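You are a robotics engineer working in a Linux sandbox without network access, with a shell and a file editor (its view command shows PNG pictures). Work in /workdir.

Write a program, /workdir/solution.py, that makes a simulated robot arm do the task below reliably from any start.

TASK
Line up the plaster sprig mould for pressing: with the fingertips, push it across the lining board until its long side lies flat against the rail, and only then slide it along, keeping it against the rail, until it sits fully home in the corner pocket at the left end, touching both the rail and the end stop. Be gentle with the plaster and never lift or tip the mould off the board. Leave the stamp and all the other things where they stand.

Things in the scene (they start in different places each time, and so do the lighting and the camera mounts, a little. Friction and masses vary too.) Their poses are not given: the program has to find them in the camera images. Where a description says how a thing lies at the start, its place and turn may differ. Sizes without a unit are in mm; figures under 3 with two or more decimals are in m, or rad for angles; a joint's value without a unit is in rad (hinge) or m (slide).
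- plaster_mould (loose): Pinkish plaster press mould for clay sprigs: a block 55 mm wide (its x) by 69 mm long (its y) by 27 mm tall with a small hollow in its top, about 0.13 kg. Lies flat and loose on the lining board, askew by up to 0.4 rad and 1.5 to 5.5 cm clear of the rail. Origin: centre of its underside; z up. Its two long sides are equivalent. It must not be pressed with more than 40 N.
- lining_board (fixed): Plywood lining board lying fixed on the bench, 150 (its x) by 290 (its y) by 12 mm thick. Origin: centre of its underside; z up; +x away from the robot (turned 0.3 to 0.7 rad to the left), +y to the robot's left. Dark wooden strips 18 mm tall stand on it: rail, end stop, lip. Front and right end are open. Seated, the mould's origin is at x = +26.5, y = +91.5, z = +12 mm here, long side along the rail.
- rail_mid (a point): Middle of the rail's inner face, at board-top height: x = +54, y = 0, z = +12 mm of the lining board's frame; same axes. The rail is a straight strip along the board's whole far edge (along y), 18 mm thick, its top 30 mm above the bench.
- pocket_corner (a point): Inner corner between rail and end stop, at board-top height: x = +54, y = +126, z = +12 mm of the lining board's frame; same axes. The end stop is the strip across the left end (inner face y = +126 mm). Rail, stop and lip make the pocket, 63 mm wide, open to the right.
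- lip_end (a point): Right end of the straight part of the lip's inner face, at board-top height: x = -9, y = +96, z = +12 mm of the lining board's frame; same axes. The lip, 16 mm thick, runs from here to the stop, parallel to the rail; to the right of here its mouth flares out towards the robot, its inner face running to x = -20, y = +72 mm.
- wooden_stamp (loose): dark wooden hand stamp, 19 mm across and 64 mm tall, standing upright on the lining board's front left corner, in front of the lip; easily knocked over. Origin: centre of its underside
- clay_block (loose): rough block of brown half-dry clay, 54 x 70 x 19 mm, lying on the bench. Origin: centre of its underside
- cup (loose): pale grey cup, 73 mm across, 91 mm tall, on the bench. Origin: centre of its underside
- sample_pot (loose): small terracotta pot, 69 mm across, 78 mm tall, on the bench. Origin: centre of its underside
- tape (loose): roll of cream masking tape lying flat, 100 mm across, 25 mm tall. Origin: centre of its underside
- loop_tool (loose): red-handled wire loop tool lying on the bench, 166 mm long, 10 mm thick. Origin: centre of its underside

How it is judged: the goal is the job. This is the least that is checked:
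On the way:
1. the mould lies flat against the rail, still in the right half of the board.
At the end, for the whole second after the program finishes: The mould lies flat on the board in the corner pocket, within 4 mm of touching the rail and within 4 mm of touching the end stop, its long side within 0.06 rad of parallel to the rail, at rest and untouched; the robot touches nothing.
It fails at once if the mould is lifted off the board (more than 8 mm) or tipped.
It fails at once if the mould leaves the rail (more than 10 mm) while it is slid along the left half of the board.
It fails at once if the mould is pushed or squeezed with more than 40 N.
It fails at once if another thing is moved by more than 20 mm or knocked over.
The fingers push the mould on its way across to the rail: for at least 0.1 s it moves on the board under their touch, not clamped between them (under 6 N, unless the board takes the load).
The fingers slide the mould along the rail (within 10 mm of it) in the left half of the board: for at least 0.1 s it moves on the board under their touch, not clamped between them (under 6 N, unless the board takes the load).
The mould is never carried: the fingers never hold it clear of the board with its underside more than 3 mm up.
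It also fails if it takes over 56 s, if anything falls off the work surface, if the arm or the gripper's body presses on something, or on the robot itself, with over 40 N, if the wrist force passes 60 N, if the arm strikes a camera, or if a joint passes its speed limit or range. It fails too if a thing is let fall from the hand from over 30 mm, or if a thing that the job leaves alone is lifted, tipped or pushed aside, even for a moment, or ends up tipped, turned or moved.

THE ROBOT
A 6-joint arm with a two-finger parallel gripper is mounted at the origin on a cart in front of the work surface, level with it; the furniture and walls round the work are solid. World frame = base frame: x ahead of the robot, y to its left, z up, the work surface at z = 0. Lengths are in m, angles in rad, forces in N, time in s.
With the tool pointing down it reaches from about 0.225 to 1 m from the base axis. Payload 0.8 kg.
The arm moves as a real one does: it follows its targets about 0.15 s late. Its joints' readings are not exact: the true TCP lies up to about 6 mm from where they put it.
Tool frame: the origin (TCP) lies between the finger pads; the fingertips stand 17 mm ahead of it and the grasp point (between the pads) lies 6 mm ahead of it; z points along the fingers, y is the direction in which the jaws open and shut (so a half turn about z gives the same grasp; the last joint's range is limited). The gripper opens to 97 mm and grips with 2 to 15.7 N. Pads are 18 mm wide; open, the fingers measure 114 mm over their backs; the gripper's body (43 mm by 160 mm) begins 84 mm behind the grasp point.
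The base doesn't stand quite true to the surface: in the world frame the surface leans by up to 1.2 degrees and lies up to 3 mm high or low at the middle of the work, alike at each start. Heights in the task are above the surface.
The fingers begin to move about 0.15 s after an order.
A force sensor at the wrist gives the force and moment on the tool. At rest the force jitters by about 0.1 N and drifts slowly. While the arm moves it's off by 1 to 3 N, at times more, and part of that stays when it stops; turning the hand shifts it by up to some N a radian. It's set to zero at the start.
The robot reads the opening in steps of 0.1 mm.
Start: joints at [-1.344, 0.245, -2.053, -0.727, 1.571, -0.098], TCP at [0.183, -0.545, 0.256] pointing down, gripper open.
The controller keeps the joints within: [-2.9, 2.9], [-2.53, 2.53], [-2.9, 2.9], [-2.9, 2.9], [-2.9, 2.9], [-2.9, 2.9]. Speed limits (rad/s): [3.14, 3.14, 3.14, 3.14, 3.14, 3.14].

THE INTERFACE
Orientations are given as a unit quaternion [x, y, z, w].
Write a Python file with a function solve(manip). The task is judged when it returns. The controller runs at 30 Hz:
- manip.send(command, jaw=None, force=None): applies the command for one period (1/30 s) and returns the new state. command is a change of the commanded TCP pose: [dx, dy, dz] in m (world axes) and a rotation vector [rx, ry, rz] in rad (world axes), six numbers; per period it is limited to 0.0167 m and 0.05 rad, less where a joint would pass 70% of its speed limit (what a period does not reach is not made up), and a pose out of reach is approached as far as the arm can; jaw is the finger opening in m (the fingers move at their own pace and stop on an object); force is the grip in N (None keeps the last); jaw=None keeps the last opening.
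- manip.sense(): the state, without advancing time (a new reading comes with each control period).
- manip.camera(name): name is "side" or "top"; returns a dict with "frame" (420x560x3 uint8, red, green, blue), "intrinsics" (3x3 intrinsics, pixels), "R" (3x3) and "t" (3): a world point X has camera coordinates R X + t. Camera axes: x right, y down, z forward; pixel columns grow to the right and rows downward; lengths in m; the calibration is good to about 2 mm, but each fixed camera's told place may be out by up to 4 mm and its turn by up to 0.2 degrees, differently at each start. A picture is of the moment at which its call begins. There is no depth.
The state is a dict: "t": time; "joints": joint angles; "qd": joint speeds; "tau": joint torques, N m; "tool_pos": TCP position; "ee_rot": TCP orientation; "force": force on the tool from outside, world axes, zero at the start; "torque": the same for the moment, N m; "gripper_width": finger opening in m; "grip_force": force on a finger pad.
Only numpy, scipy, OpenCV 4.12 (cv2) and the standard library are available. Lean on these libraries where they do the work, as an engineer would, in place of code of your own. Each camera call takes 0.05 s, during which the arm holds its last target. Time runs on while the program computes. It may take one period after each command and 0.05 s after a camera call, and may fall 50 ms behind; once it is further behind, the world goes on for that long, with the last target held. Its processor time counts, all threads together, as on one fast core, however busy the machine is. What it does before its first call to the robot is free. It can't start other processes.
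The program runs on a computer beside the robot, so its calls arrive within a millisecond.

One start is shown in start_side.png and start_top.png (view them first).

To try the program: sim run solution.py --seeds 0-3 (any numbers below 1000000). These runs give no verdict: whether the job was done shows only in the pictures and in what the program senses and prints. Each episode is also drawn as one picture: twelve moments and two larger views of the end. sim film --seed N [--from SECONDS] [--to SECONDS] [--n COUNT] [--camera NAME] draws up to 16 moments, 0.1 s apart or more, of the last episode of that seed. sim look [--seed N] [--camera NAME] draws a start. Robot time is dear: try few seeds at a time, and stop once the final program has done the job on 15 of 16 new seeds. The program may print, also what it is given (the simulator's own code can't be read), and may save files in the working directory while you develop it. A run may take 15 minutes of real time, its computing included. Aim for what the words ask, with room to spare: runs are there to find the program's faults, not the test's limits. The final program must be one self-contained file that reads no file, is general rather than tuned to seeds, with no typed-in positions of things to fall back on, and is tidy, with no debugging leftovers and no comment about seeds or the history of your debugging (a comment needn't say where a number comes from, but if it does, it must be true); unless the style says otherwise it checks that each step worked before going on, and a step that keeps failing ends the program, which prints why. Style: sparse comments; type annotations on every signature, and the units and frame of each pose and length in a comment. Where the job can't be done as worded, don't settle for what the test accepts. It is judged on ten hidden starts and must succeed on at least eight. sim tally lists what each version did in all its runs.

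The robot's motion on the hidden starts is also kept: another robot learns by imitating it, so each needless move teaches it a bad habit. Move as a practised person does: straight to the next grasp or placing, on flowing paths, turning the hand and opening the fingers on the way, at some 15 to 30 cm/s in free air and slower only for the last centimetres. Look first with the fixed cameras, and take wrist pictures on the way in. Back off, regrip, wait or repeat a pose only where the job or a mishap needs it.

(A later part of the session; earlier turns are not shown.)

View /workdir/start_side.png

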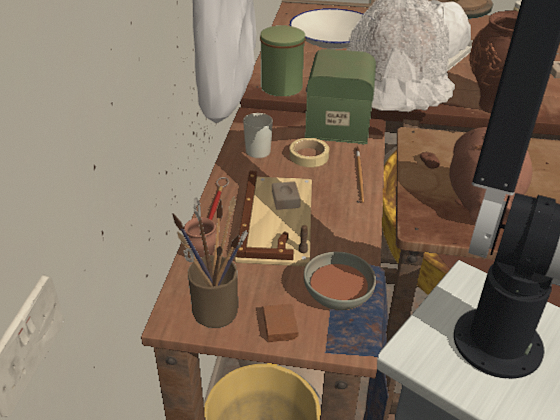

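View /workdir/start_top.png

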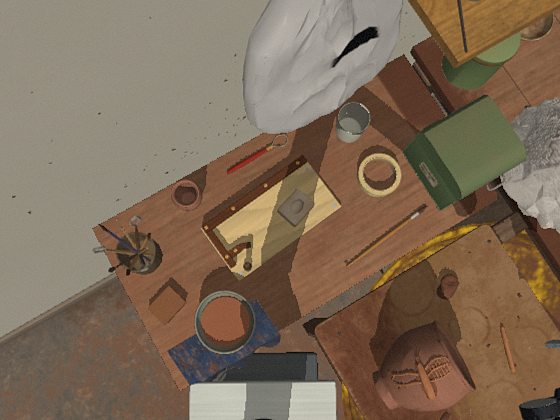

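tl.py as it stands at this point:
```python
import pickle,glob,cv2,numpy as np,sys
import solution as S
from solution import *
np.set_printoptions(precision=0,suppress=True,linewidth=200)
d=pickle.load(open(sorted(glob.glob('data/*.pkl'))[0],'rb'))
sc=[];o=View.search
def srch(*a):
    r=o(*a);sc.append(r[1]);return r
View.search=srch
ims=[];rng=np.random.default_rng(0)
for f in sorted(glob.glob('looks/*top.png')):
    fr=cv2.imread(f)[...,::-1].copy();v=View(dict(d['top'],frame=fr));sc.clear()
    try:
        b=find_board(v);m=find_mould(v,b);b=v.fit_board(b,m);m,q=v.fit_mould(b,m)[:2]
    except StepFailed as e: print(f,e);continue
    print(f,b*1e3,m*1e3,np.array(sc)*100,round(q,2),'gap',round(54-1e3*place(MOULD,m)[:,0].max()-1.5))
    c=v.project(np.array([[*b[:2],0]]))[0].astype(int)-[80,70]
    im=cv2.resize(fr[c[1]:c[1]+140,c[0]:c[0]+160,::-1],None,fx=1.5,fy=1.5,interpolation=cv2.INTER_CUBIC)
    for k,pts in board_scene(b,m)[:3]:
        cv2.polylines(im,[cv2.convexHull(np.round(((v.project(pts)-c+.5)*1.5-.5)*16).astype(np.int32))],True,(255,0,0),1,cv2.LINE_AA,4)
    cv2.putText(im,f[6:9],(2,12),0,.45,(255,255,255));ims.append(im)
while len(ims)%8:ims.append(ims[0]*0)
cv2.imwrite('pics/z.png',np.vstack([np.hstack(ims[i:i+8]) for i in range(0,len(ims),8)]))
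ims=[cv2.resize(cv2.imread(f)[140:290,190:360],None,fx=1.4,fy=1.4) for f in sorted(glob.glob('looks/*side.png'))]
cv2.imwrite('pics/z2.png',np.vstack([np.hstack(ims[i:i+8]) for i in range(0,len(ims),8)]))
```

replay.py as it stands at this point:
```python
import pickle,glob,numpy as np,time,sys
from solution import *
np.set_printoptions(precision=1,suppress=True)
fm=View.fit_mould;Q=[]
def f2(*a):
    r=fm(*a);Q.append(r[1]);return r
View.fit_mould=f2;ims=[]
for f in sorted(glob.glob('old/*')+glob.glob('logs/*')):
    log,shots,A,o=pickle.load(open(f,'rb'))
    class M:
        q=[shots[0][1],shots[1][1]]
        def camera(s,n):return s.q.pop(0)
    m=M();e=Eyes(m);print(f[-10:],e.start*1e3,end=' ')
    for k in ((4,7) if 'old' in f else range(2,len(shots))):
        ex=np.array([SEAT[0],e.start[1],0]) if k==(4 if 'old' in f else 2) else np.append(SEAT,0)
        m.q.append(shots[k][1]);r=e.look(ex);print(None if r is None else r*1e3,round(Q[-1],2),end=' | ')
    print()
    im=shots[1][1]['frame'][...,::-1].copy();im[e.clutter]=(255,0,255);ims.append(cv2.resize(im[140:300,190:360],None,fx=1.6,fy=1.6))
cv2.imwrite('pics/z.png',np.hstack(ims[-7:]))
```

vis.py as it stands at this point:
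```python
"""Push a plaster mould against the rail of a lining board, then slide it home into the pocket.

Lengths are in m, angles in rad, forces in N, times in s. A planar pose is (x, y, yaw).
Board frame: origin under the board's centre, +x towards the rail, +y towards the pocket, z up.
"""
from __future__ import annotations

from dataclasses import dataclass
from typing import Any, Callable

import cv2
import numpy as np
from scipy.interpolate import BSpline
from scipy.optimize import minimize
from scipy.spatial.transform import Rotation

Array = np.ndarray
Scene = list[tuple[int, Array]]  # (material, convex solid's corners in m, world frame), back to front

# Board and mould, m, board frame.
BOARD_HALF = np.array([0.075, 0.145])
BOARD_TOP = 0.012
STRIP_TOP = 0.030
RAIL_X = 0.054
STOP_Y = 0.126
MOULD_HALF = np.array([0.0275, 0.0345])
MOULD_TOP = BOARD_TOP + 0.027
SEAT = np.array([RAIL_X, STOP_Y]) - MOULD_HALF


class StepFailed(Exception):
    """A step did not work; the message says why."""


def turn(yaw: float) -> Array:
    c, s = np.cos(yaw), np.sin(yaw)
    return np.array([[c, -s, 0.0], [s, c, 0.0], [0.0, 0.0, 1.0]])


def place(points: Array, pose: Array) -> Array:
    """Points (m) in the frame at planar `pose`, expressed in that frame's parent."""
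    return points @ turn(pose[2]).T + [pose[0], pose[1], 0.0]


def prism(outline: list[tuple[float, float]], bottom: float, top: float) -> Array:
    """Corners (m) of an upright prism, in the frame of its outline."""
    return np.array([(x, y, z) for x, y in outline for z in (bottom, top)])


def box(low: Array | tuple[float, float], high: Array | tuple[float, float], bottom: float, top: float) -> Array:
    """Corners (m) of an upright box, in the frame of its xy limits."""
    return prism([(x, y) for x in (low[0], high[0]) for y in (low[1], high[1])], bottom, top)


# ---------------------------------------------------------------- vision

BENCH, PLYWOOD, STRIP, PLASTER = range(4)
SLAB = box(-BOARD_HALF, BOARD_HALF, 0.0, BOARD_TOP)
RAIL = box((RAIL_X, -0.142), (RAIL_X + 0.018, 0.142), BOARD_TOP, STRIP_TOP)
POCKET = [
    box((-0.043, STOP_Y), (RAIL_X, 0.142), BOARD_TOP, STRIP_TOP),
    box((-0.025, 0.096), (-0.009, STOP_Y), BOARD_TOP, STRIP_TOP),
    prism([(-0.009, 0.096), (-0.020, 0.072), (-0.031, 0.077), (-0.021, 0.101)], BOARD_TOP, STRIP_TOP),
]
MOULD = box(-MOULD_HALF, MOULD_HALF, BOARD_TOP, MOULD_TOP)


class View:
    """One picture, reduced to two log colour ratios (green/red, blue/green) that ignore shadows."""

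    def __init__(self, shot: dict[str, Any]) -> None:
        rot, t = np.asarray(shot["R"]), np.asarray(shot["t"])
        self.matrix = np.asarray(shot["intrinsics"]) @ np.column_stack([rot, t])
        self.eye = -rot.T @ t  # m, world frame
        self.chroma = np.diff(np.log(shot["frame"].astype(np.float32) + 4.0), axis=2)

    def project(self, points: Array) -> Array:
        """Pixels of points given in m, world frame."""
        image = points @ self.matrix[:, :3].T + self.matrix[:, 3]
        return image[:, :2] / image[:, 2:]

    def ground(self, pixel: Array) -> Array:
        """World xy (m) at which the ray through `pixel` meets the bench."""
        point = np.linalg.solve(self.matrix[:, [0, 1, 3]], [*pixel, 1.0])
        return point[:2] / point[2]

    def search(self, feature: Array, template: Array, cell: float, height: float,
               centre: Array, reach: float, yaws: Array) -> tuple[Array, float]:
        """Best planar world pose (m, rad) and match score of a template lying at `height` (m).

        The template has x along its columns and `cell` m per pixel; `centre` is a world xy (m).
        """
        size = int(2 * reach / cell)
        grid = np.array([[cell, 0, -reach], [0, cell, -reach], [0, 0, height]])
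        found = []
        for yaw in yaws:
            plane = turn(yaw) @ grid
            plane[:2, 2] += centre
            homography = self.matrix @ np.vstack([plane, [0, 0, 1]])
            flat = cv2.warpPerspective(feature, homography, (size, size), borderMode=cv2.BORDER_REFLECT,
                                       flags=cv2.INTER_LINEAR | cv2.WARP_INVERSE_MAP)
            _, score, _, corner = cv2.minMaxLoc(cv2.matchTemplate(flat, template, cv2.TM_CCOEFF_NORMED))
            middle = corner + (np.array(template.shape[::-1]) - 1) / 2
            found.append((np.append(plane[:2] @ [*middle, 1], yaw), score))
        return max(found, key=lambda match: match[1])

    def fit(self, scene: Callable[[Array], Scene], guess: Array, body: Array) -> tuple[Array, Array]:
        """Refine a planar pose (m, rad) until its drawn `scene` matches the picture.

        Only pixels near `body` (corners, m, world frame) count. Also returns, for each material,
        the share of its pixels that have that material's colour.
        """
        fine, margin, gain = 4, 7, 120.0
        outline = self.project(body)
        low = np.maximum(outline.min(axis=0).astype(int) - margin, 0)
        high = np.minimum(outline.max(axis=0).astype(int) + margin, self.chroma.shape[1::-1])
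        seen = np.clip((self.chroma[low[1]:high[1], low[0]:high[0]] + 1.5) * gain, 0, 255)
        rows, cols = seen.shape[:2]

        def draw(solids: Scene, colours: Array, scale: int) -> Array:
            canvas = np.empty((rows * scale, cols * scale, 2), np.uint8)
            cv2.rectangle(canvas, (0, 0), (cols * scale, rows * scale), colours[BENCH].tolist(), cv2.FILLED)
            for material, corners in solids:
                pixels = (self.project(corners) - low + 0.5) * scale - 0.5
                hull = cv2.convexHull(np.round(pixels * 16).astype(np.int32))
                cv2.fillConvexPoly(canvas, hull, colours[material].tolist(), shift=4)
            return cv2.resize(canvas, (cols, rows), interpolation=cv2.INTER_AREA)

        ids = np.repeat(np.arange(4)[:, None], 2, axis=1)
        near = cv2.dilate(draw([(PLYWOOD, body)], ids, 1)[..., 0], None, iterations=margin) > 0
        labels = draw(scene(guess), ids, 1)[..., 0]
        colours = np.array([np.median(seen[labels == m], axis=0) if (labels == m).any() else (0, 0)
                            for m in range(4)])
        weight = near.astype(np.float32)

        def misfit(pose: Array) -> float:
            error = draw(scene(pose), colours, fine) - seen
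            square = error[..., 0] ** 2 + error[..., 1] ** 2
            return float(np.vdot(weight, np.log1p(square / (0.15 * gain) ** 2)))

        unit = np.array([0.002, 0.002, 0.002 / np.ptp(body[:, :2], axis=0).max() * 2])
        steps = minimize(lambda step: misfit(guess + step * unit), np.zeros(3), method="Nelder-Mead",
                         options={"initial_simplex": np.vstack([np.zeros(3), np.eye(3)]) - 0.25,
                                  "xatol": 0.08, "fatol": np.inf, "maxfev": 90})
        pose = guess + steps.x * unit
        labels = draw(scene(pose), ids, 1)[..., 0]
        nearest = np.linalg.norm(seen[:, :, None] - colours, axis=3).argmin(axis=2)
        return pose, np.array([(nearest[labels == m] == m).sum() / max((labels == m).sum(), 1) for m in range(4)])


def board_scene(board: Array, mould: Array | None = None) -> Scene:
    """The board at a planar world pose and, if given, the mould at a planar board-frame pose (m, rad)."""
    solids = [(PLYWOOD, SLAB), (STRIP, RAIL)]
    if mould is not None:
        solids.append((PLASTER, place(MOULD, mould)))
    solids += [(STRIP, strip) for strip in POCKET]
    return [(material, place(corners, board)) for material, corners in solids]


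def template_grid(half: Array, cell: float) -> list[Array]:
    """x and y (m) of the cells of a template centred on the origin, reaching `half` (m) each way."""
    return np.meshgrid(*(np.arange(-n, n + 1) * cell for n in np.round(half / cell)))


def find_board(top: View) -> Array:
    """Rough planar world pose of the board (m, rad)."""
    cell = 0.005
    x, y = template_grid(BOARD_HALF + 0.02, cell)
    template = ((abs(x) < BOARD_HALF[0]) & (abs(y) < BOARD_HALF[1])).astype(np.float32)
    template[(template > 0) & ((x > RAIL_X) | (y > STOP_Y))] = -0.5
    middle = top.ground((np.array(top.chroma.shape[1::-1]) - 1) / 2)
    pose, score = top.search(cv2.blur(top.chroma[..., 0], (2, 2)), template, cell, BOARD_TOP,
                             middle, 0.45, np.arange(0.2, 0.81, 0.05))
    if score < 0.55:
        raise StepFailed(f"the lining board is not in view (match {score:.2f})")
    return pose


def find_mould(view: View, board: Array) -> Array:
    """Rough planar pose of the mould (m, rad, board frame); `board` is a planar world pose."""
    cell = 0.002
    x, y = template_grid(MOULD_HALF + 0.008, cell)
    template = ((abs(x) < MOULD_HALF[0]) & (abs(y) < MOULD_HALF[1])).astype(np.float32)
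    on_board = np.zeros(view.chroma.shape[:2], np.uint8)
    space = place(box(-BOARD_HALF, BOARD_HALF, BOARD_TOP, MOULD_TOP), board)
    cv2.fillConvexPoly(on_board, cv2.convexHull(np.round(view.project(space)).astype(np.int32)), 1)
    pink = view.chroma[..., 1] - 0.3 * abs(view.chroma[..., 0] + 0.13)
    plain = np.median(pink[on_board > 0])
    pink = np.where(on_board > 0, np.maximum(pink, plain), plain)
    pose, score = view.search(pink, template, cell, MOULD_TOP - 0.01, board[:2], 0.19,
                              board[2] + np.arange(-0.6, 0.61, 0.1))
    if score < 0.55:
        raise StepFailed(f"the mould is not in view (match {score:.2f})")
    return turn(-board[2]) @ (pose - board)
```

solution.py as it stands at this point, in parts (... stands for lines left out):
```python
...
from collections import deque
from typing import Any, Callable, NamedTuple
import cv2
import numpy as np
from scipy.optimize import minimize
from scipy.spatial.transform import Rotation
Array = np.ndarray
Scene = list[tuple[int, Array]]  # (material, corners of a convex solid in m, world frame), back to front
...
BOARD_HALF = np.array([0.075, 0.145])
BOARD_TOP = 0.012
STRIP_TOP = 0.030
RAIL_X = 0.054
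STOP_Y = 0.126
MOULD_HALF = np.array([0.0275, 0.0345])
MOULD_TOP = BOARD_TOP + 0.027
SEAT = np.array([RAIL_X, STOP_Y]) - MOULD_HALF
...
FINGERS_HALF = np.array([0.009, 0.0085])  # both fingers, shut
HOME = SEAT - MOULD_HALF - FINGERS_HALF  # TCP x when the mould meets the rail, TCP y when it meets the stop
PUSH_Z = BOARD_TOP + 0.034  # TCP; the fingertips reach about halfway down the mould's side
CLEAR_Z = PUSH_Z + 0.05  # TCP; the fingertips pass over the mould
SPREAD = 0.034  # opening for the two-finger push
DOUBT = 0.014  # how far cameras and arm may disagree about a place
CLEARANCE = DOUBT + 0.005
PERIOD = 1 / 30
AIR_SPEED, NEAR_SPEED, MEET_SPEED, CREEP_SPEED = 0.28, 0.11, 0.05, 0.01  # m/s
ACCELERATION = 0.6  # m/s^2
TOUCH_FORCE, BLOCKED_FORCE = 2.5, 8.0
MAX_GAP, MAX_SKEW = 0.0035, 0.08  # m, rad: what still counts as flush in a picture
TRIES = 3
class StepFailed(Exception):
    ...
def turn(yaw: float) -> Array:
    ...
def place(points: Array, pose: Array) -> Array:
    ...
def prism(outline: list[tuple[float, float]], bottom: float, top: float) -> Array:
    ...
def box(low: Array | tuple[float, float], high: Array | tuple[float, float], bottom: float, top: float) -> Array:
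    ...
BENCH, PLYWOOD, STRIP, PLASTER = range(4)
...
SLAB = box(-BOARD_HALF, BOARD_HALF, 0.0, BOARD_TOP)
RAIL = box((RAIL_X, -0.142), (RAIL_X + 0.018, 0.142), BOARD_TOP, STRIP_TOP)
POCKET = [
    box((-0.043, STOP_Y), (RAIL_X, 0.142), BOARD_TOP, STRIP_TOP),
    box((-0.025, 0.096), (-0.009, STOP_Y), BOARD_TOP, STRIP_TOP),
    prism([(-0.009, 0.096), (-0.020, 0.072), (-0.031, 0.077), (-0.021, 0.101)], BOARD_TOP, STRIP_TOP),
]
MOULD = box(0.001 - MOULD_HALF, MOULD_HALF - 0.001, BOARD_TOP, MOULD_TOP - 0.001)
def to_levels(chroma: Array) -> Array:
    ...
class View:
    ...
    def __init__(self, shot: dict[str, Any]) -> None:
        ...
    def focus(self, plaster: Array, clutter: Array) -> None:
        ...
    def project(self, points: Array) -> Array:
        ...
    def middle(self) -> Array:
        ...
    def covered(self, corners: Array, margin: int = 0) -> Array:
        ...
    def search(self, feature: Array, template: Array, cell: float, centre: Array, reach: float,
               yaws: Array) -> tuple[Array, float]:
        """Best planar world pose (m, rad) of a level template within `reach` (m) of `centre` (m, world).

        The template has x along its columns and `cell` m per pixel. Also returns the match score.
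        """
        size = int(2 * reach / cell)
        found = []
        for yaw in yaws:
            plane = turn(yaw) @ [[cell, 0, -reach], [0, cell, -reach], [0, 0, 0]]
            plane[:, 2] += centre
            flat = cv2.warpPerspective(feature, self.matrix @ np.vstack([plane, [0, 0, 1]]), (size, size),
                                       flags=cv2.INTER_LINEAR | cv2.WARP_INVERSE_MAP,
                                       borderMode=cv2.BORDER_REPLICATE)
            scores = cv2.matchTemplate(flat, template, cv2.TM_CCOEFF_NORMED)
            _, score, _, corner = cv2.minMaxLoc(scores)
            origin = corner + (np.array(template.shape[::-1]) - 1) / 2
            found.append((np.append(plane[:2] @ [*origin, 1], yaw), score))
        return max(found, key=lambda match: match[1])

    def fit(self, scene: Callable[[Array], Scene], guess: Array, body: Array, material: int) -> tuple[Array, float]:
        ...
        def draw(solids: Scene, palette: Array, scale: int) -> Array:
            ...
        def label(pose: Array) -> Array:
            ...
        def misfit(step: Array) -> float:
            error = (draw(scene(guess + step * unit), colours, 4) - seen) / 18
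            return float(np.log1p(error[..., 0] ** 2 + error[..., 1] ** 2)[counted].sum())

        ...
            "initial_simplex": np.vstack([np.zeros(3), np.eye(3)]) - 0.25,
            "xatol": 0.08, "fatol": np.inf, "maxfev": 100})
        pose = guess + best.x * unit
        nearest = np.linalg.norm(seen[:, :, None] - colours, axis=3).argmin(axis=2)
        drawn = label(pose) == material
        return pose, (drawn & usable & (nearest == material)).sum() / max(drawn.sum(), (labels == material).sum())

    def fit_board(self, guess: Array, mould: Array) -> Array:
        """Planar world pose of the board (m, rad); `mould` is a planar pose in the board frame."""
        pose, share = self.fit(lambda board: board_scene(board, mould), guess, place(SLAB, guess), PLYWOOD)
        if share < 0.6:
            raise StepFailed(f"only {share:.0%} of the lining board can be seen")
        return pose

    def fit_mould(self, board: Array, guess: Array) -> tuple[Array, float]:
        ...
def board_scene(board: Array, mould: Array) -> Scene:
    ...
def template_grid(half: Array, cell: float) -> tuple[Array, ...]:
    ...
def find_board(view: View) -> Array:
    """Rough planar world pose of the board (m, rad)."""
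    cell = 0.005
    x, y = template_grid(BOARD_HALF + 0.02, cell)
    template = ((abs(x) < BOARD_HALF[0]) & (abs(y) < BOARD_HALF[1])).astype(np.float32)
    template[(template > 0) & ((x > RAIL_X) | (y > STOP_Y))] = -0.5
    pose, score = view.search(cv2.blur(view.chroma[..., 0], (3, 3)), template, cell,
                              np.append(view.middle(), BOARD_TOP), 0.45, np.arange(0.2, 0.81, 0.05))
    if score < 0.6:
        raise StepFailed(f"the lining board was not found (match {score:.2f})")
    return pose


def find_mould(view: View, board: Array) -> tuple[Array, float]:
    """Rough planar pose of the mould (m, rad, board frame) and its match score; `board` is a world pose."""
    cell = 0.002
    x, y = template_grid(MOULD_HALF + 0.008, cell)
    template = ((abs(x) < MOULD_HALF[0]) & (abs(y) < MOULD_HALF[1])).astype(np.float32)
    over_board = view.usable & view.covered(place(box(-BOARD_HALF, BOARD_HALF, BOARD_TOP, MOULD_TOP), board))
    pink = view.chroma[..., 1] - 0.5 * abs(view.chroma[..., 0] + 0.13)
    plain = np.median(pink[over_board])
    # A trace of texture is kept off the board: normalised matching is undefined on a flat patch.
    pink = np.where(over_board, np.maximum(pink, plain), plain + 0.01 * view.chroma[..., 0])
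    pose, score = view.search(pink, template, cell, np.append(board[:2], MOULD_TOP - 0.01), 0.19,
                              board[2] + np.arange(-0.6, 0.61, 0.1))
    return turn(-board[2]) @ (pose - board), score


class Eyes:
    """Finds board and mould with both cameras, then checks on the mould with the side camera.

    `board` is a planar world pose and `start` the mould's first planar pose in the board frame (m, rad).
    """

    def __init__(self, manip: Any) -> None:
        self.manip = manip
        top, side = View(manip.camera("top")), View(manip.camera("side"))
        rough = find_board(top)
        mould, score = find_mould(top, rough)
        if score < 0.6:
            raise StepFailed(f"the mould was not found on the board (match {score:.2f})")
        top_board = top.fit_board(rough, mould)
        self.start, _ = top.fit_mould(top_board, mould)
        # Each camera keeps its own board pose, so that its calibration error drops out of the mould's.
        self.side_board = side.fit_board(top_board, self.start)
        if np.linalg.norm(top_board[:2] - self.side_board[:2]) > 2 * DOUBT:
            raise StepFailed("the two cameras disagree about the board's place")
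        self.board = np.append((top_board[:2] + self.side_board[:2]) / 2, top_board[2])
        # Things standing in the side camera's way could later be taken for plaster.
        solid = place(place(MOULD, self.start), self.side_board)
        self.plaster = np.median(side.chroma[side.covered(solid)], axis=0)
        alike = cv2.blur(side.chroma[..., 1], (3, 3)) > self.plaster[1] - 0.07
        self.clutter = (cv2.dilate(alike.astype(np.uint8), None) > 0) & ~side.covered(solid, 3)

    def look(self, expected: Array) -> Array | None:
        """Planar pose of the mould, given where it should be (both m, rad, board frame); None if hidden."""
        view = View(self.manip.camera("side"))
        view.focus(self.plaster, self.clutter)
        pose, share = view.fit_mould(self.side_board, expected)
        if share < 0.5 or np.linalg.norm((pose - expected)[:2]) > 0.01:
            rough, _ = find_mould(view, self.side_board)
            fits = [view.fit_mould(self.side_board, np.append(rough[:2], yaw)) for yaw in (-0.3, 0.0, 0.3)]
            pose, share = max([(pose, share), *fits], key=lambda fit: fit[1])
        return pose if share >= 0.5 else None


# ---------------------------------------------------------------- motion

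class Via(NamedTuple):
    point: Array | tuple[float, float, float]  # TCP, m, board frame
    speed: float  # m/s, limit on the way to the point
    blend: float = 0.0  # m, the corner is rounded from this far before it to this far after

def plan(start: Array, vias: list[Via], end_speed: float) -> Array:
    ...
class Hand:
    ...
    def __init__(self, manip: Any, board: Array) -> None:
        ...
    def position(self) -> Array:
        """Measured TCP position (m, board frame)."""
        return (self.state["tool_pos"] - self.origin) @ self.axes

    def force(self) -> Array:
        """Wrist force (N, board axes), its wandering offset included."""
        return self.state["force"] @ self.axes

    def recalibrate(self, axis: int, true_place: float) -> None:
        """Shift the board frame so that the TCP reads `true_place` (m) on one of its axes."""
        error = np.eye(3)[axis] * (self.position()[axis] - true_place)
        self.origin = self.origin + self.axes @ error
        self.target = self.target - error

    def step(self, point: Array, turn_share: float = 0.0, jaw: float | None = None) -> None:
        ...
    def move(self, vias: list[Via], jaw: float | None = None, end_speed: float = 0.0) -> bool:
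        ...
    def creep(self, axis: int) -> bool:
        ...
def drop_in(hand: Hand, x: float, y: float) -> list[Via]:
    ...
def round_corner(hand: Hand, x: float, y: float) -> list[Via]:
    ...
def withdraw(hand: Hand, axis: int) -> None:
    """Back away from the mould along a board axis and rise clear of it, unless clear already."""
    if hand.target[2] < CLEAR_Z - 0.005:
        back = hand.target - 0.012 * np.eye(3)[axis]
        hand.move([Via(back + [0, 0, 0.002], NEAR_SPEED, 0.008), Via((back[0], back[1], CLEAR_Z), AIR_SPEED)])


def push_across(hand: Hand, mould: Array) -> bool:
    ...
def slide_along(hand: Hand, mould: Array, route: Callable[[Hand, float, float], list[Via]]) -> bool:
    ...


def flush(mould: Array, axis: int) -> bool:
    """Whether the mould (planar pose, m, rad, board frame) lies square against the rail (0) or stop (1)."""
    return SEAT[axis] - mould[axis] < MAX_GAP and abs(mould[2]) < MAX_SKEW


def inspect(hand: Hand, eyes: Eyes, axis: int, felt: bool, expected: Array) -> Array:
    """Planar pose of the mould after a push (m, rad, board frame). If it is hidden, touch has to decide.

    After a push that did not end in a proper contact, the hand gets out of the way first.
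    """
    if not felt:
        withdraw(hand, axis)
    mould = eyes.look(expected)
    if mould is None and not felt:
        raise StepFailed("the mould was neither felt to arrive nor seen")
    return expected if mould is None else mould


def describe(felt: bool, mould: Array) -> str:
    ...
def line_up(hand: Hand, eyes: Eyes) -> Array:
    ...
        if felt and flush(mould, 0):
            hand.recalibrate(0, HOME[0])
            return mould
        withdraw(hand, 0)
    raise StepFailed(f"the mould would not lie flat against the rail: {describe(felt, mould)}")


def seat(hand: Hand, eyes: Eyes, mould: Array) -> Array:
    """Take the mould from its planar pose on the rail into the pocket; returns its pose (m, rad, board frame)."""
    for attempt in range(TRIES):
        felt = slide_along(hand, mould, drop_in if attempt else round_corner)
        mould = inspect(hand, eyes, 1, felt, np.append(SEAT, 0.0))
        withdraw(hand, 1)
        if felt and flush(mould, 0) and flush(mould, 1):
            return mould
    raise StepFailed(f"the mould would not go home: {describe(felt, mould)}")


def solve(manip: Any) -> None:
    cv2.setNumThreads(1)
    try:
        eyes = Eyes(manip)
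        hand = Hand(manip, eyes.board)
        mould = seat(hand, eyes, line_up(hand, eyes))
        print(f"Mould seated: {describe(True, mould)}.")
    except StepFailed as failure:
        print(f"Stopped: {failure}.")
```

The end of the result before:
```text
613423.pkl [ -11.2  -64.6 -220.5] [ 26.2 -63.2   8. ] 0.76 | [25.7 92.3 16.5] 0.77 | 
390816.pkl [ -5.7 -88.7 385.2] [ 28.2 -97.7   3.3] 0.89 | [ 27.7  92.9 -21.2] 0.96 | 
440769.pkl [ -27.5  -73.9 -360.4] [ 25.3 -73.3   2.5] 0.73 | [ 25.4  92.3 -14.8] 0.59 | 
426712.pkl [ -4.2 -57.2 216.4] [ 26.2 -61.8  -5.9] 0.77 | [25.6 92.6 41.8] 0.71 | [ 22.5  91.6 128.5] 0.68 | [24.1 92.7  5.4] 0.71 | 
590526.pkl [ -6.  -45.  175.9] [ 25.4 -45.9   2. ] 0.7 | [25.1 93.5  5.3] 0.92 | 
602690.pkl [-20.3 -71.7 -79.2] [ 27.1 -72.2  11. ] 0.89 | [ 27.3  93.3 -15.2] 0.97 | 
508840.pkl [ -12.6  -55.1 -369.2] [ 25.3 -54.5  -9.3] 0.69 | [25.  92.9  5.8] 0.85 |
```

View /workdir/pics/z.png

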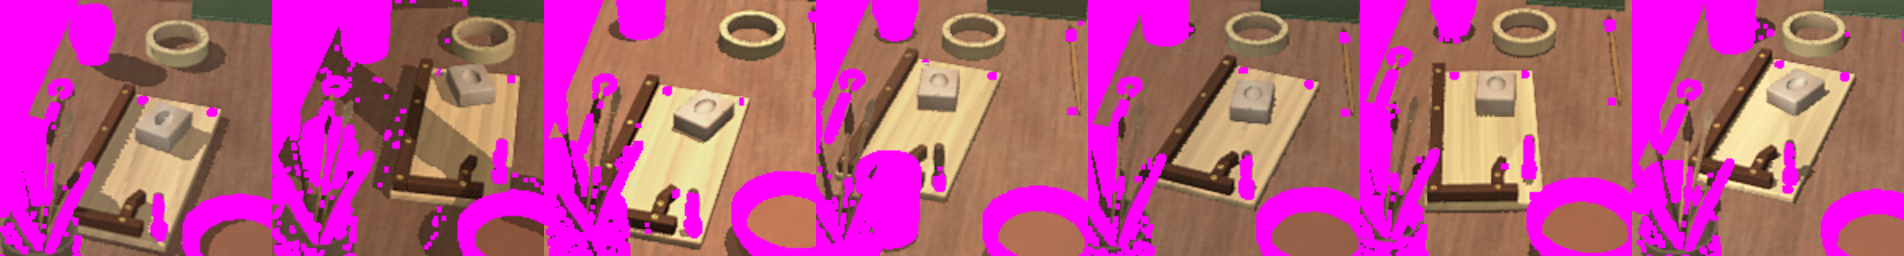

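```bash
cd /workdir; python3 - <<'E'
s=open('solution.py').read()
a='''            return float(np.log1p(error[..., 0] ** 2 + error[..., 1] ** 2)[counted].sum())
'''
assert a in s
s=s.replace(a,'''            # The small last term keeps a partly hidden thing from wandering off the guess.
            return float(np.log1p(error[..., 0] ** 2 + error[..., 1] ** 2)[counted].sum() + 4 * step @ step)
''')
open('solution.py','w').write(s)
E
python3 replay.py; echo wrong guess; sed 's/r=e.look(ex)/r=e.look(ex+[.004,.003,.12])/' replay.py | python3 -; python3 tl.py | awk 'NR%6==0'
```

```text
613423.pkl [ -11.5  -64.7 -221.9] [ 26.4 -63.6   3. ] 0.75 | [26.1 92.2  3.9] 0.77 | 
390816.pkl [ -6.  -88.  389.5] [ 28.2 -93.6  10.6] 0.87 | [ 27.   92.2 -18.3] 0.96 | 
440769.pkl [ -27.6  -73.4 -364. ] [ 25.4 -73.3   1.8] 0.72 | [25.6 92.2 -9.5] 0.59 | 
426712.pkl [ -4.3 -57.2 203.9] [ 26.1 -60.4   3.9] 0.77 | [25.7 91.6  9.8] 0.7 | [25.1 91.6  1.4] 0.7 | [25.  91.6 -3.6] 0.71 | 
590526.pkl [ -5.8 -44.6 187.2] [ 25.4 -45.    5.6] 0.7 | [25.3 93.1  8.9] 0.91 | 
602690.pkl [-20.5 -71.4 -85.2] [ 27.  -72.7   8.8] 0.89 | [ 27.2  92.  -12. ] 0.96 | 
508840.pkl [ -13.   -54.5 -364. ] [ 25.7 -55.   -9.3] 0.68 | [25.4 92.2 11.4] 0.85 | 
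wrong guess
613423.pkl [ -11.5  -64.7 -221.9] [ 27.1 -62.6  49.9] 0.76 | [ 27.9  93.3 104.9] 0.76 | 
390816.pkl [ -6.  -88.  389.5] [ 28.5 -90.4  47.8] 0.86 | [27.4 93.3 17.6] 0.97 | 
440769.pkl [ -27.6  -73.4 -364. ] [ 26.2 -72.4  47.5] 0.73 | [ 14.2  89.1 303. ] 0.63 | 
426712.pkl [ -4.3 -57.2 203.9] [ 28.  -59.1  93.6] 0.79 | [27.2 92.7 80.1] 0.71 | [26.8 93.1 98.4] 0.7 | [27.  92.6 84.7] 0.7 | 
590526.pkl [ -5.8 -44.6 187.2] [ 26.7 -43.7  80.9] 0.72 | [25.9 94.3 57.6] 0.95 | 
602690.pkl [-20.5 -71.4 -85.2] [ 26.8 -71.   56.4] 0.86 | [27.6 93.4 52. ] 0.95 | 
508840.pkl [ -13.   -54.5 -364. ] [ 26.7 -53.4  61. ] 0.71 | [26.  93.6 48.8] 0.88 | 
Traceback (most recent call last):
  File "/workdir/tl.py", line 14, in <module>
    b=find_board(v);m=find_mould(v,b);b=v.fit_board(b,m);m,q=v.fit_mould(b,m)[:2]
                                        ~~~~~~~~~~~^^^^^
  File "/workdir/solution.py", line 185, in fit_board
    pose, share = self.fit(lambda board: board_scene(board, mould), guess, place(SLAB, guess), PLYWOOD)
                  ~~~~~~~~^^^^^^^^^^^^^^^^^^^^^^^^^^^^^^^^^^^^^^^^^^^^^^^^^^^^^^^^^^^^^^^^^^^^^^^^^^^^^
  File "/workdir/solution.py", line 169, in fit
    labels = label(guess)
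  File "/workdir/solution.py", line 161, in label
    return draw(scene(pose), np.repeat(np.arange(4)[:, None], 2, axis=1), 1)[..., 0]
                ~~~~~^^^^^^
  File "/workdir/solution.py", line 185, in <lambda>
    pose, share = self.fit(lambda board: board_scene(board, mould), guess, place(SLAB, guess), PLYWOOD)
                                         ~~~~~~~~~~~^^^^^^^^^^^^^^
  File "/workdir/solution.py", line 197, in board_scene
    solids = [(PLYWOOD, SLAB), (STRIP, RAIL), (PLASTER, place(MOULD, mould))] + [(STRIP, s) for s in POCKET]
                                                        ~~~~~^^^^^^^^^^^^^^
  File "/workdir/solution.py", line 54, in place
    return points @ turn(pose[2]).T + [pose[0], pose[1], 0.0]
                         ~~~~^^^
IndexError: tuple index out of range
```

```bash
cd /workdir; python3 - <<'E'
s=open('solution.py').read()
def R(a,b):
    global s
    assert a in s,a
    s=s.replace(a,b)
R('''            # The small last term keeps a partly hidden thing from wandering off the guess.
''','');R(" + 4 * step @ step","")
R('''        return pose if share >= 0.5 else None
''','''        hidden = self.clutter[view.covered(place(place(MOULD, pose), self.side_board))].mean()
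        return pose if share >= 0.5 and hidden < 0.25 else None
''')
R('''    if mould is None and not felt:
        raise StepFailed("the mould was neither felt to arrive nor seen")
    return expected if mould is None else mould
''','''    if mould is not None:
        return mould
    if not felt:
        raise StepFailed("the mould was neither felt to arrive nor seen")
    print("The mould is hidden from the camera; going by the contact that was felt.")
    return expected
''')
R('''mould: Array) -> Array:
    """Take the mould from its planar pose on the rail into the pocket; returns its pose (m, rad, board frame)."""''','''mould: Array) -> None:
    """Take the mould from its planar pose on the rail (m, rad, board frame) into the pocket."""''')
R('''flush(mould, 1):
            return mould
''','''flush(mould, 1):
            return
''')
R('''        mould = seat(hand, eyes, line_up(hand, eyes))
        print(f"Mould seated: {describe(True, mould)}.")
''','''        seat(hand, eyes, line_up(hand, eyes))
        print("The mould is home in the pocket.")
''')
open('solution.py','w').write(s)
E
python3 replay.py; sed -i 's/m=find_mould(v,b);/m=find_mould(v,b)[0];/' tl.py; python3 tl.py | awk 'NR%8==0'
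cat > fault.py <<'E'

_pa=push_across;_sa=slide_along;N=[0,0]
def push_across(hand,mould):
    N[0]+=1
    if N[0]==1:   # miss the middle so that the mould arrives askew
        return _pa(hand,mould+[0,0.034,0])
    return _pa(hand,mould)
_cr=Hand.creep
def cr(s,ax):
    if ax==1 and not N[1]:   # stop short of the end stop
        N[1]=1;return False
    return _cr(s,ax)
Hand.creep=cr
E
cat solution.py wrap.py fault.py > dev.py; sim run dev.py --seeds 7,10
```

```text
613423.pkl [ -11.2  -64.6 -220.5] [ 26.2 -63.2   8. ] 0.76 | [25.7 92.3 16.5] 0.77 | 
390816.pkl [ -5.7 -88.7 385.2] [ 28.2 -97.7   3.3] 0.89 | [ 27.7  92.9 -21.2] 0.96 | 
440769.pkl [ -27.5  -73.9 -360.4] [ 25.3 -73.3   2.5] 0.73 | None 0.59 | 
426712.pkl [ -4.2 -57.2 216.4] [ 26.2 -61.8  -5.9] 0.77 | None 0.71 | None 0.68 | None 0.71 | 
590526.pkl [ -6.  -45.  175.9] [ 25.4 -45.9   2. ] 0.7 | [25.1 93.5  5.3] 0.92 | 
602690.pkl [-20.3 -71.7 -79.2] [ 27.1 -72.2  11. ] 0.89 | [ 27.3  93.3 -15.2] 0.97 | 
508840.pkl [ -12.6  -55.1 -369.2] [ 25.3 -54.5  -9.3] 0.69 | [25.  92.9  5.8] 0.85 | 
looks/107_top.png [517. -45. 617.] [-14. -88. 393.] [89. 97.] 0.93 gap 30
looks/115_top.png [507. -18. 635.] [-29. -88. -78.] [88. 91.] 0.91 gap 52
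looks/123_top.png [526. -50. 362.] [ -24.  -49. -180.] [87. 94.] 0.94 gap 44
looks/131_top.png [537. -64. 341.] [-26. -39.  78.] [87. 96.] 0.91 gap 49
looks/139_top.png [504. -36. 307.] [  -2.  -89. -225.] [89. 94.] 0.92 gap 21
looks/147_top.png [526.  24. 545.] [ -7. -78. 154.] [86. 94.] 0.94 gap 28
seed 7: ran (12.0 s)
  peaks (forces smoothed over 0.04 s; joint_speed as a share of its limit): {'wrist_N': 7.79, 'joint_speed': 0.27}
  printed:
      mould [ -2.8 -60.3  -0.4] 0.93 board [492.7 -49.5 488.8]
      creep 0 True err -7.2 t 4.4
      mould [  19.   -69.8 -246.2] 0.6 board [493.2 -49.6 495.5]
      mould [  17.3 -164.3  149.8] 0.68 board [493.2 -49.6 495.5]
      mould [  18.8 -163.5  181.5] 0.68 board [493.2 -49.6 495.5]
      mould [  14.7  -73.8 -116.1] 0.34 board [493.2 -49.6 495.5]
      creep 0 False err 17.4 t 10.0
      mould [ -75.8 -133.5 1218.8] 0.0 board [493.2 -49.6 495.5]
      mould [-86.5 137.5 318.2] 0.0 board [493.2 -49.6 495.5]
      mould [-75.4 139.5 648.4] 0.0 board [493.2 -49.6 495.5]
      mould [-62.5 155.5 -88.5] 0.0 board [493.2 -49.6 495.5]
    Stopped: the mould was neither felt to arrive nor seen.
    logs/1799214789227264779.pkl
seed 10: ran (15.67 s)
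  peaks (forces smoothed over 0.04 s; joint_speed as a share of its limit): {'wrist_N': 8.13, 'joint_speed': 0.25}
  printed:
      mould [-13.9 -87.9 273.9] 0.96 board [500.2 -59.8 356.3]
      creep 0 True err -5.6 t 4.9
      mould [  19.   -96.7 -200.2] 0.43 board [500.1 -56.4 360.6]
      mould [  22.7 -102.9  -28.4] 0.6 board [500.1 -56.4 360.6]
      mould [  7.8 -89.7 908.5] 0.43 board [500.1 -56.4 360.6]
      mould [  13.3  -88.1 1355.3] 0.43 board [500.1 -56.4 360.6]
      creep 0 True err -3.1 t 8.1
      mould [ 25.5 -88.7  -4.1] 0.78 board [500.1 -56.4 360.6]
      mould [ 25.6 -89.   -3. ] 0.71 board [500.1 -56.4 360.6]
      mould [ 25.5 -88.5  -6.7] 0.77 board [500.1 -56.4 360.6]
      mould [ 25.5 -88.9  -2.6] 0.78 board [500.1 -56.4 360.6]
      mould [25.5 84.3 21.2] 0.94 board [500.1 -56.4 360.6]
      creep 1 True err -6.2 t 13.7
      mould [25.3 92.9 26.8] 0.93 board [500.1 -56.4 360.6]
    The mould is home in the pocket.
    logs/1799214791601749767.pkl
seed 7 drawn, picture: /workdir/pics/film_25_7.png
seed 10 drawn, picture: /workdir/pics/film_25_10.png
2 run
```

```bash
cd /workdir; python3 - <<'E'
import pickle,glob,numpy as np
from solution import *
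rows=[]
for f in ('logs/1799214789227264779.pkl','logs/1799214791601749767.pkl'):
    log,shots,A,o=pickle.load(open(f,'rb'));r=[]
    for k in (1,2,3):
        v=View(shots[k][1]);c=v.project(o[None])[0].astype(int)-[55,75]
        r.append(cv2.resize(shots[k][1]['frame'][c[1]:c[1]+110,c[0]:c[0]+110,::-1],None,fx=5,fy=5,interpolation=cv2.INTER_CUBIC))
    rows.append(np.hstack(r))
cv2.imwrite('pics/z.png',np.vstack(rows))
E
```

View /workdir/pics/z.png

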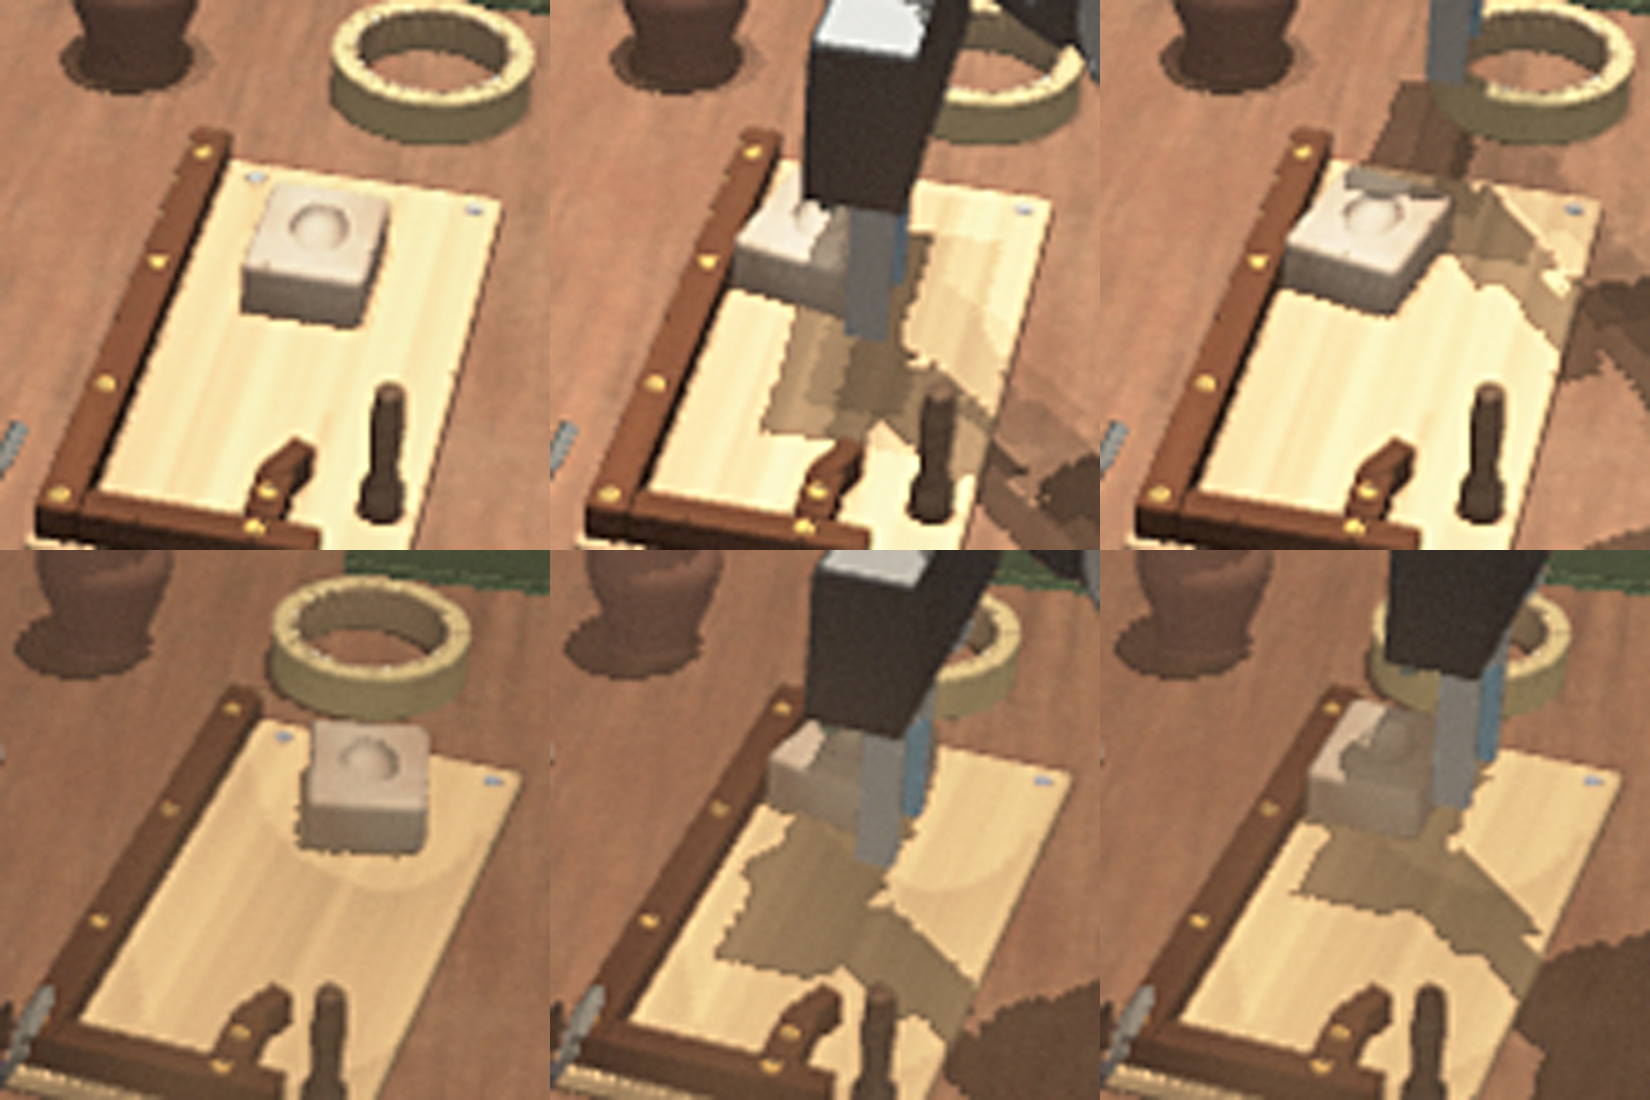

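```bash
cd /workdir; python3 - <<'E'
s=open('solution.py').read()
def R(a,b):
    global s
    assert a in s,a
    s=s.replace(a,b)
def B(a,b,new):
    global s
    i=s.index(a);j=s.index(b,i);s=s[:i]+new+s[j:]
R('''               yaws: Array) -> tuple[Array, float]:''','''               yaws: Array, method: int) -> tuple[Array, float]:''')
R('''            scores = cv2.matchTemplate(flat, template, cv2.TM_CCOEFF_NORMED)
            _, score, _, corner = cv2.minMaxLoc(scores)
''','''            _, score, _, corner = cv2.minMaxLoc(cv2.matchTemplate(flat, template, method))
''')
R('''template, cell,
                              np.append(view.middle(), BOARD_TOP), 0.45, np.arange(0.2, 0.81, 0.05))''','''template, cell, np.append(view.middle(), BOARD_TOP),
                              0.45, np.arange(0.2, 0.81, 0.05), cv2.TM_CCOEFF_NORMED)''')
B("def find_mould","class Eyes",'''def find_mould(view: View, board: Array) -> Array:
    """Rough planar pose of the mould (m, rad, board frame); `board` is a planar world pose."""
    cell = 0.002
    x, y = template_grid(MOULD_HALF + 0.008, cell)
    inside = (abs(x) < MOULD_HALF[0]) & (abs(y) < MOULD_HALF[1])
    template = np.where(inside, 1 / inside.sum(), -1 / (~inside).sum()).astype(np.float32)
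    over_board = view.usable & view.covered(place(box(-BOARD_HALF, BOARD_HALF, BOARD_TOP, MOULD_TOP), board))
    pink = view.chroma[..., 1] - 0.5 * abs(view.chroma[..., 0] + 0.13)
    pink = (pink - np.median(pink[over_board])).clip(0, 0.2) * over_board
    pose, contrast = view.search(pink, template, cell, np.append(board[:2], MOULD_TOP - 0.01),
                                 0.19, board[2] + np.arange(-0.6, 0.61, 0.1), cv2.TM_CCORR)
    if contrast < 0.03:
        raise StepFailed(f"the mould was not found on the board (contrast {contrast:.2f})")
    return turn(-board[2]) @ (pose - board)


''')
R('''        mould, score = find_mould(top, rough)
        if score < 0.6:
            raise StepFailed(f"the mould was not found on the board (match {score:.2f})")
''','''        mould = find_mould(top, rough)
''')
B("    def look(self","# ---------------------------------------------------------------- motion",'''    def picture(self, gripper: Array) -> View:
        """A side view without the clutter and the `gripper` (corners, m, world frame)."""
        view = View(self.manip.camera("side"))
        view.focus(self.plaster, self.clutter | view.covered(gripper, 2))
        return view

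    def check(self, expected: Array, gripper: Array) -> Array | None:
        """Planar pose of the mould if it is near the `expected` one (m, rad, board frame), else None.

        Where clutter hides that place, the `expected` pose is taken on trust.
        """
        view = self.picture(gripper)
        if self.clutter[view.covered(place(place(MOULD, expected), self.side_board))].mean() > 0.25:
            print("The mould is hidden from the camera; going by the contact that was felt.")
            return expected
        pose, share = view.fit_mould(self.side_board, expected)
        return pose if share > 0.4 else None

    def locate(self, gripper: Array) -> Array:
        """Planar pose of the mould anywhere on the board (m, rad, board frame)."""
        view = self.picture(gripper)
        rough = find_mould(view, self.side_board)
        fits = [view.fit_mould(self.side_board, np.append(rough[:2], yaw)) for yaw in (-0.3, 0.0, 0.3)]
        pose, share = max(fits, key=lambda fit: fit[1])
        if share < 0.5 or (abs(pose[:2]) > BOARD_HALF - 0.02).any():
            raise StepFailed("the mould can no longer be seen on the board")
        return pose


''')
R('''    def recalibrate(''','''    def body(self) -> Array:
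        """Corners of the gripper's body (m, world frame)."""
        return box((-0.0215, -0.08), (0.0215, 0.08), 0.078, 0.2) @ self.axes.T + self.state["tool_pos"]

    def recalibrate(''')
B("def inspect(","def solve",'''def describe(mould: Array) -> str:
    """Words for a planar pose of the mould (m, rad, board frame)."""
    gaps = 1000 * (SEAT - mould[:2])
    return f"{gaps[0]:.0f} mm from the rail, {gaps[1]:.0f} mm from the stop and {mould[2]:.2f} rad askew"


def line_up(hand: Hand, eyes: Eyes) -> Array:
    """Lay the mould flat against the rail; returns its planar pose there (m, rad, board frame)."""
    mould = eyes.start
    for _ in range(TRIES):
        if push_across(hand, mould):
            seen = eyes.check(np.array([SEAT[0], mould[1], 0.0]), hand.body())
            if seen is not None and flush(seen, 0):
                hand.recalibrate(0, HOME[0])
                return seen
        withdraw(hand, 0)
        mould = eyes.locate(hand.body())
    raise StepFailed(f"the mould would not come to rest flat against the rail; it lies {describe(mould)}")


def seat(hand: Hand, eyes: Eyes, mould: Array) -> None:
    """Take the mould from its planar pose on the rail (m, rad, board frame) into the pocket."""
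    for attempt in range(TRIES):
        felt = slide_along(hand, mould, drop_in if attempt else round_corner)
        seen = eyes.check(np.append(SEAT, 0.0), hand.body()) if felt else None
        withdraw(hand, 1)
        if seen is not None and flush(seen, 0) and flush(seen, 1):
            return
        mould = eyes.locate(hand.body())
        if SEAT[0] - mould[0] > 0.008:
            raise StepFailed(f"the mould has left the rail; it lies {describe(mould)}")
    raise StepFailed(f"the mould would not go home; it lies {describe(mould)}")


''')
R('''    """Back away from the mould along a board axis and rise clear of it, unless clear already."""
    if hand.target[2] < CLEAR_Z - 0.005:
        back = hand.target - 0.012 * np.eye(3)[axis]
        hand.move([Via(back + [0, 0, 0.002], NEAR_SPEED, 0.008), Via((back[0], back[1], CLEAR_Z), AIR_SPEED)])
''','''    """Back away from the mould along a board axis and rise clear of it."""
    x, y, z = hand.target - 0.012 * np.eye(3)[axis]
    hand.move([Via((x, y, z + 0.002), NEAR_SPEED, 0.008), Via((x, y, max(z + 0.01, CLEAR_Z)), AIR_SPEED)])
''')
open('solution.py','w').write(s)
E
cat > replay.py <<'E'
import pickle,glob,numpy as np,time,sys
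from solution import *
np.set_printoptions(precision=0,suppress=True,linewidth=250)
fm=View.fit_mould;Q=[]
def f2(*a):
    r=fm(*a);Q.append(r[1]);return r
View.fit_mould=f2
for f in sorted(glob.glob('old/*')+glob.glob('logs/*')):
    log,shots,A,o=pickle.load(open(f,'rb'))
    class M:
        q=[shots[0][1],shots[1][1]]
        def camera(s,n):return s.q.pop(0)
        def sense(s):return shots[0][2]
    m=M();e=Eyes(m);h=Hand(m,e.board);print(f[-10:],e.start*1e3)
    for k in ((1,4,7) if 'old' in f else range(1,len(shots))):
        h.state=shots[k][2]
        ex=np.array([SEAT[0],e.start[1],0]) if h.position()[1]<0 else np.append(SEAT,0)
        m.q+=[shots[k][1]]*2;r=e.check(ex,h.body());print('   ',k,'check',None if r is None else r*1e3,round(Q[-1],2),end=' | ')
        try:print('locate',e.locate(h.body())*1e3,round(max(Q[-3:]),2))
        except StepFailed as x:print(x)
E
python3 replay.py; sed -i 's/m=find_mould(v,b)\[0\];/m=find_mould(v,b);/' tl.py; python3 tl.py | awk '{print $0}' | sed 's/.*\] \[\(.*\)\] 0/\1 0/' | tr '\n' ';'
```

```text
613423.pkl [ -11.  -65. -220.]
    1 check [ -18.  -59. 1282.] 0.63 | locate [ -12.  -66. -213.] 0.91
    2 check [ 26. -64.  -5.] 0.72 | locate [ 26. -64.  -7.] 0.74
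    3 check [26. 92. 16.] 0.77 | locate [26. 92. 30.] 0.79
390816.pkl [ -6. -89. 385.]
    1 check [ -7. -92. 382.] 0.68 | locate [ -7. -92. 377.] 0.92
    2 check [ 28. -98.  -3.] 0.89 | locate [ 28. -98.  -1.] 0.87
    3 check [ 28.  93. -21.] 0.96 | locate [ 28.  93. -19.] 0.96
440769.pkl [ -27.  -74. -360.]
    1 check None 0.38 | locate [ -28.  -75. -347.] 0.88
    2 check [ 25. -73.   4.] 0.7 | locate [ 25. -73.   3.] 0.71
The mould is hidden from the camera; going by the contact that was felt.
    3 check [26. 92.  0.] 0.71 | locate [25. 92. 31.] 0.6
426712.pkl [ -4. -57. 216.]
    1 check [ -4. -59. 212.] 0.72 | locate [ -4. -59. 207.] 0.9
    2 check [ 26. -62. -13.] 0.76 | locate [ 26. -62. -23.] 0.78
The mould is hidden from the camera; going by the contact that was felt.
    3 check [26. 92.  0.] 0.78 | locate [ 23.  91. 170.] 0.69
The mould is hidden from the camera; going by the contact that was felt.
    4 check [26. 92.  0.] 0.69 | locate [ 23.  91. 134.] 0.68
The mould is hidden from the camera; going by the contact that was felt.
    5 check [26. 92.  0.] 0.68 | locate [ 22.  91. 128.] 0.68
264779.pkl [ -3. -60.  -0.]
    1 check [ -4. -63. -19.] 0.72 | locate [ -4. -62.   0.] 0.87
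    2 check [  20.  -69. -175.] 0.45 | locate [ 23. -47.  24.] 0.5
    3 check [  19.  -68. -227.] 0.81 | locate [  20.  -68. -174.] 0.75
749767.pkl [-14. -88. 274.]
    1 check [-14. -89. 280.] 0.6 | locate [-14. -90. 274.] 0.93
    2 check [  19.  -97. -208.] 0.4 | the mould can no longer be seen on the board
    3 check [ 26. -89.  -1.] 0.79 | locate [ 25. -89.  -4.] 0.79
    4 check [25. 84. 21.] 0.94 | locate [25. 84. 20.] 0.95
    5 check [25. 93. 27.] 0.93 | locate [25. 93. 26.] 0.94
590526.pkl [ -6. -45. 176.]
    1 check [ -7. -45. 176.] 0.7 | locate [ -6. -45. 200.] 0.89
    4 check [ 26. -46.   7.] 0.7 | locate [ 33. -40. 338.] 0.73
    7 check [25. 94.  5.] 0.92 | locate [25. 93.  4.] 0.95
602690.pkl [-20. -72. -79.]
    1 check None 0.24 | locate [-20. -73. -79.] 0.91
    4 check [ 27. -73.   9.] 0.87 | locate [ 27. -73.  16.] 0.83
    7 check [ 27.  93. -15.] 0.97 | locate [ 27.  93. -17.] 0.99
508840.pkl [ -13.  -55. -369.]
    1 check [ -19.  -47. 1190.] 0.65 | locate [ -13.  -55. -340.] 0.9
    4 check [ 25. -54.  -6.] 0.68 | locate [ 25. -54.  -8.] 0.71
    7 check [25. 93.  6.] 0.85 | locate [25. 93.  5.] 0.83
84. 16. 0.92 gap 18;87. 17. 0.88 gap 43;86. 15. 0.92 gap 33;89. 18. 0.9 gap 26;86. 16. 0.97 gap 42;88. 17. 0.89 gap 43;88. 16. 0.93 gap 20;89. 17. 0.93 gap 30;84. 17. 0.93 gap 39;88. 17. 0.93 gap 38;83. 17. 0.93 gap 43;83. 17. 0.97 gap 21;87. 17. 0.92 gap 46;86. 17. 0.88 gap 31;87. 16. 0.9 gap 37;88. 16. 0.91 gap 52;88. 17. 0.94 gap 40;87. 17. 0.92 gap 37;87. 18. 0.89 gap 31;85. 15. 0.9 gap 34;88. 18. 0.89 gap 36;87. 16. 0.89 gap 35;85. 16. 0.92 gap 22;87. 16. 0.94 gap 44;90. 17. 0.94 gap 34;86. 18. 0.91 gap 44;88. 17. 0.96 gap 41;86. 17. 0.94 gap 39;89. 17. 0.94 gap 45;86. 17. 0.96 gap 29;88. 17. 0.9 gap 35;87. 18. 0.91 gap 49;81. 17. 0.93 gap 22;86. 17. 0.92 gap 29;84. 17. 0.95 gap 43;86. 17. 0.92 gap 49;87. 15. 0.87 gap 25;87. 16. 0.93 gap 38;87. 16. 0.9 gap 22;89. 16. 0.92 gap 21;84. 15. 0.94 gap 31;89. 17. 0.95 gap 34;86. 14. 0.92 gap 26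;87. 17. 0.87 gap 26;89. 17. 0.91 gap 39;89. 17. 0.89 gap 24;86. 17. 0.9 gap 23;86. 17. 0.94 gap 28;
```

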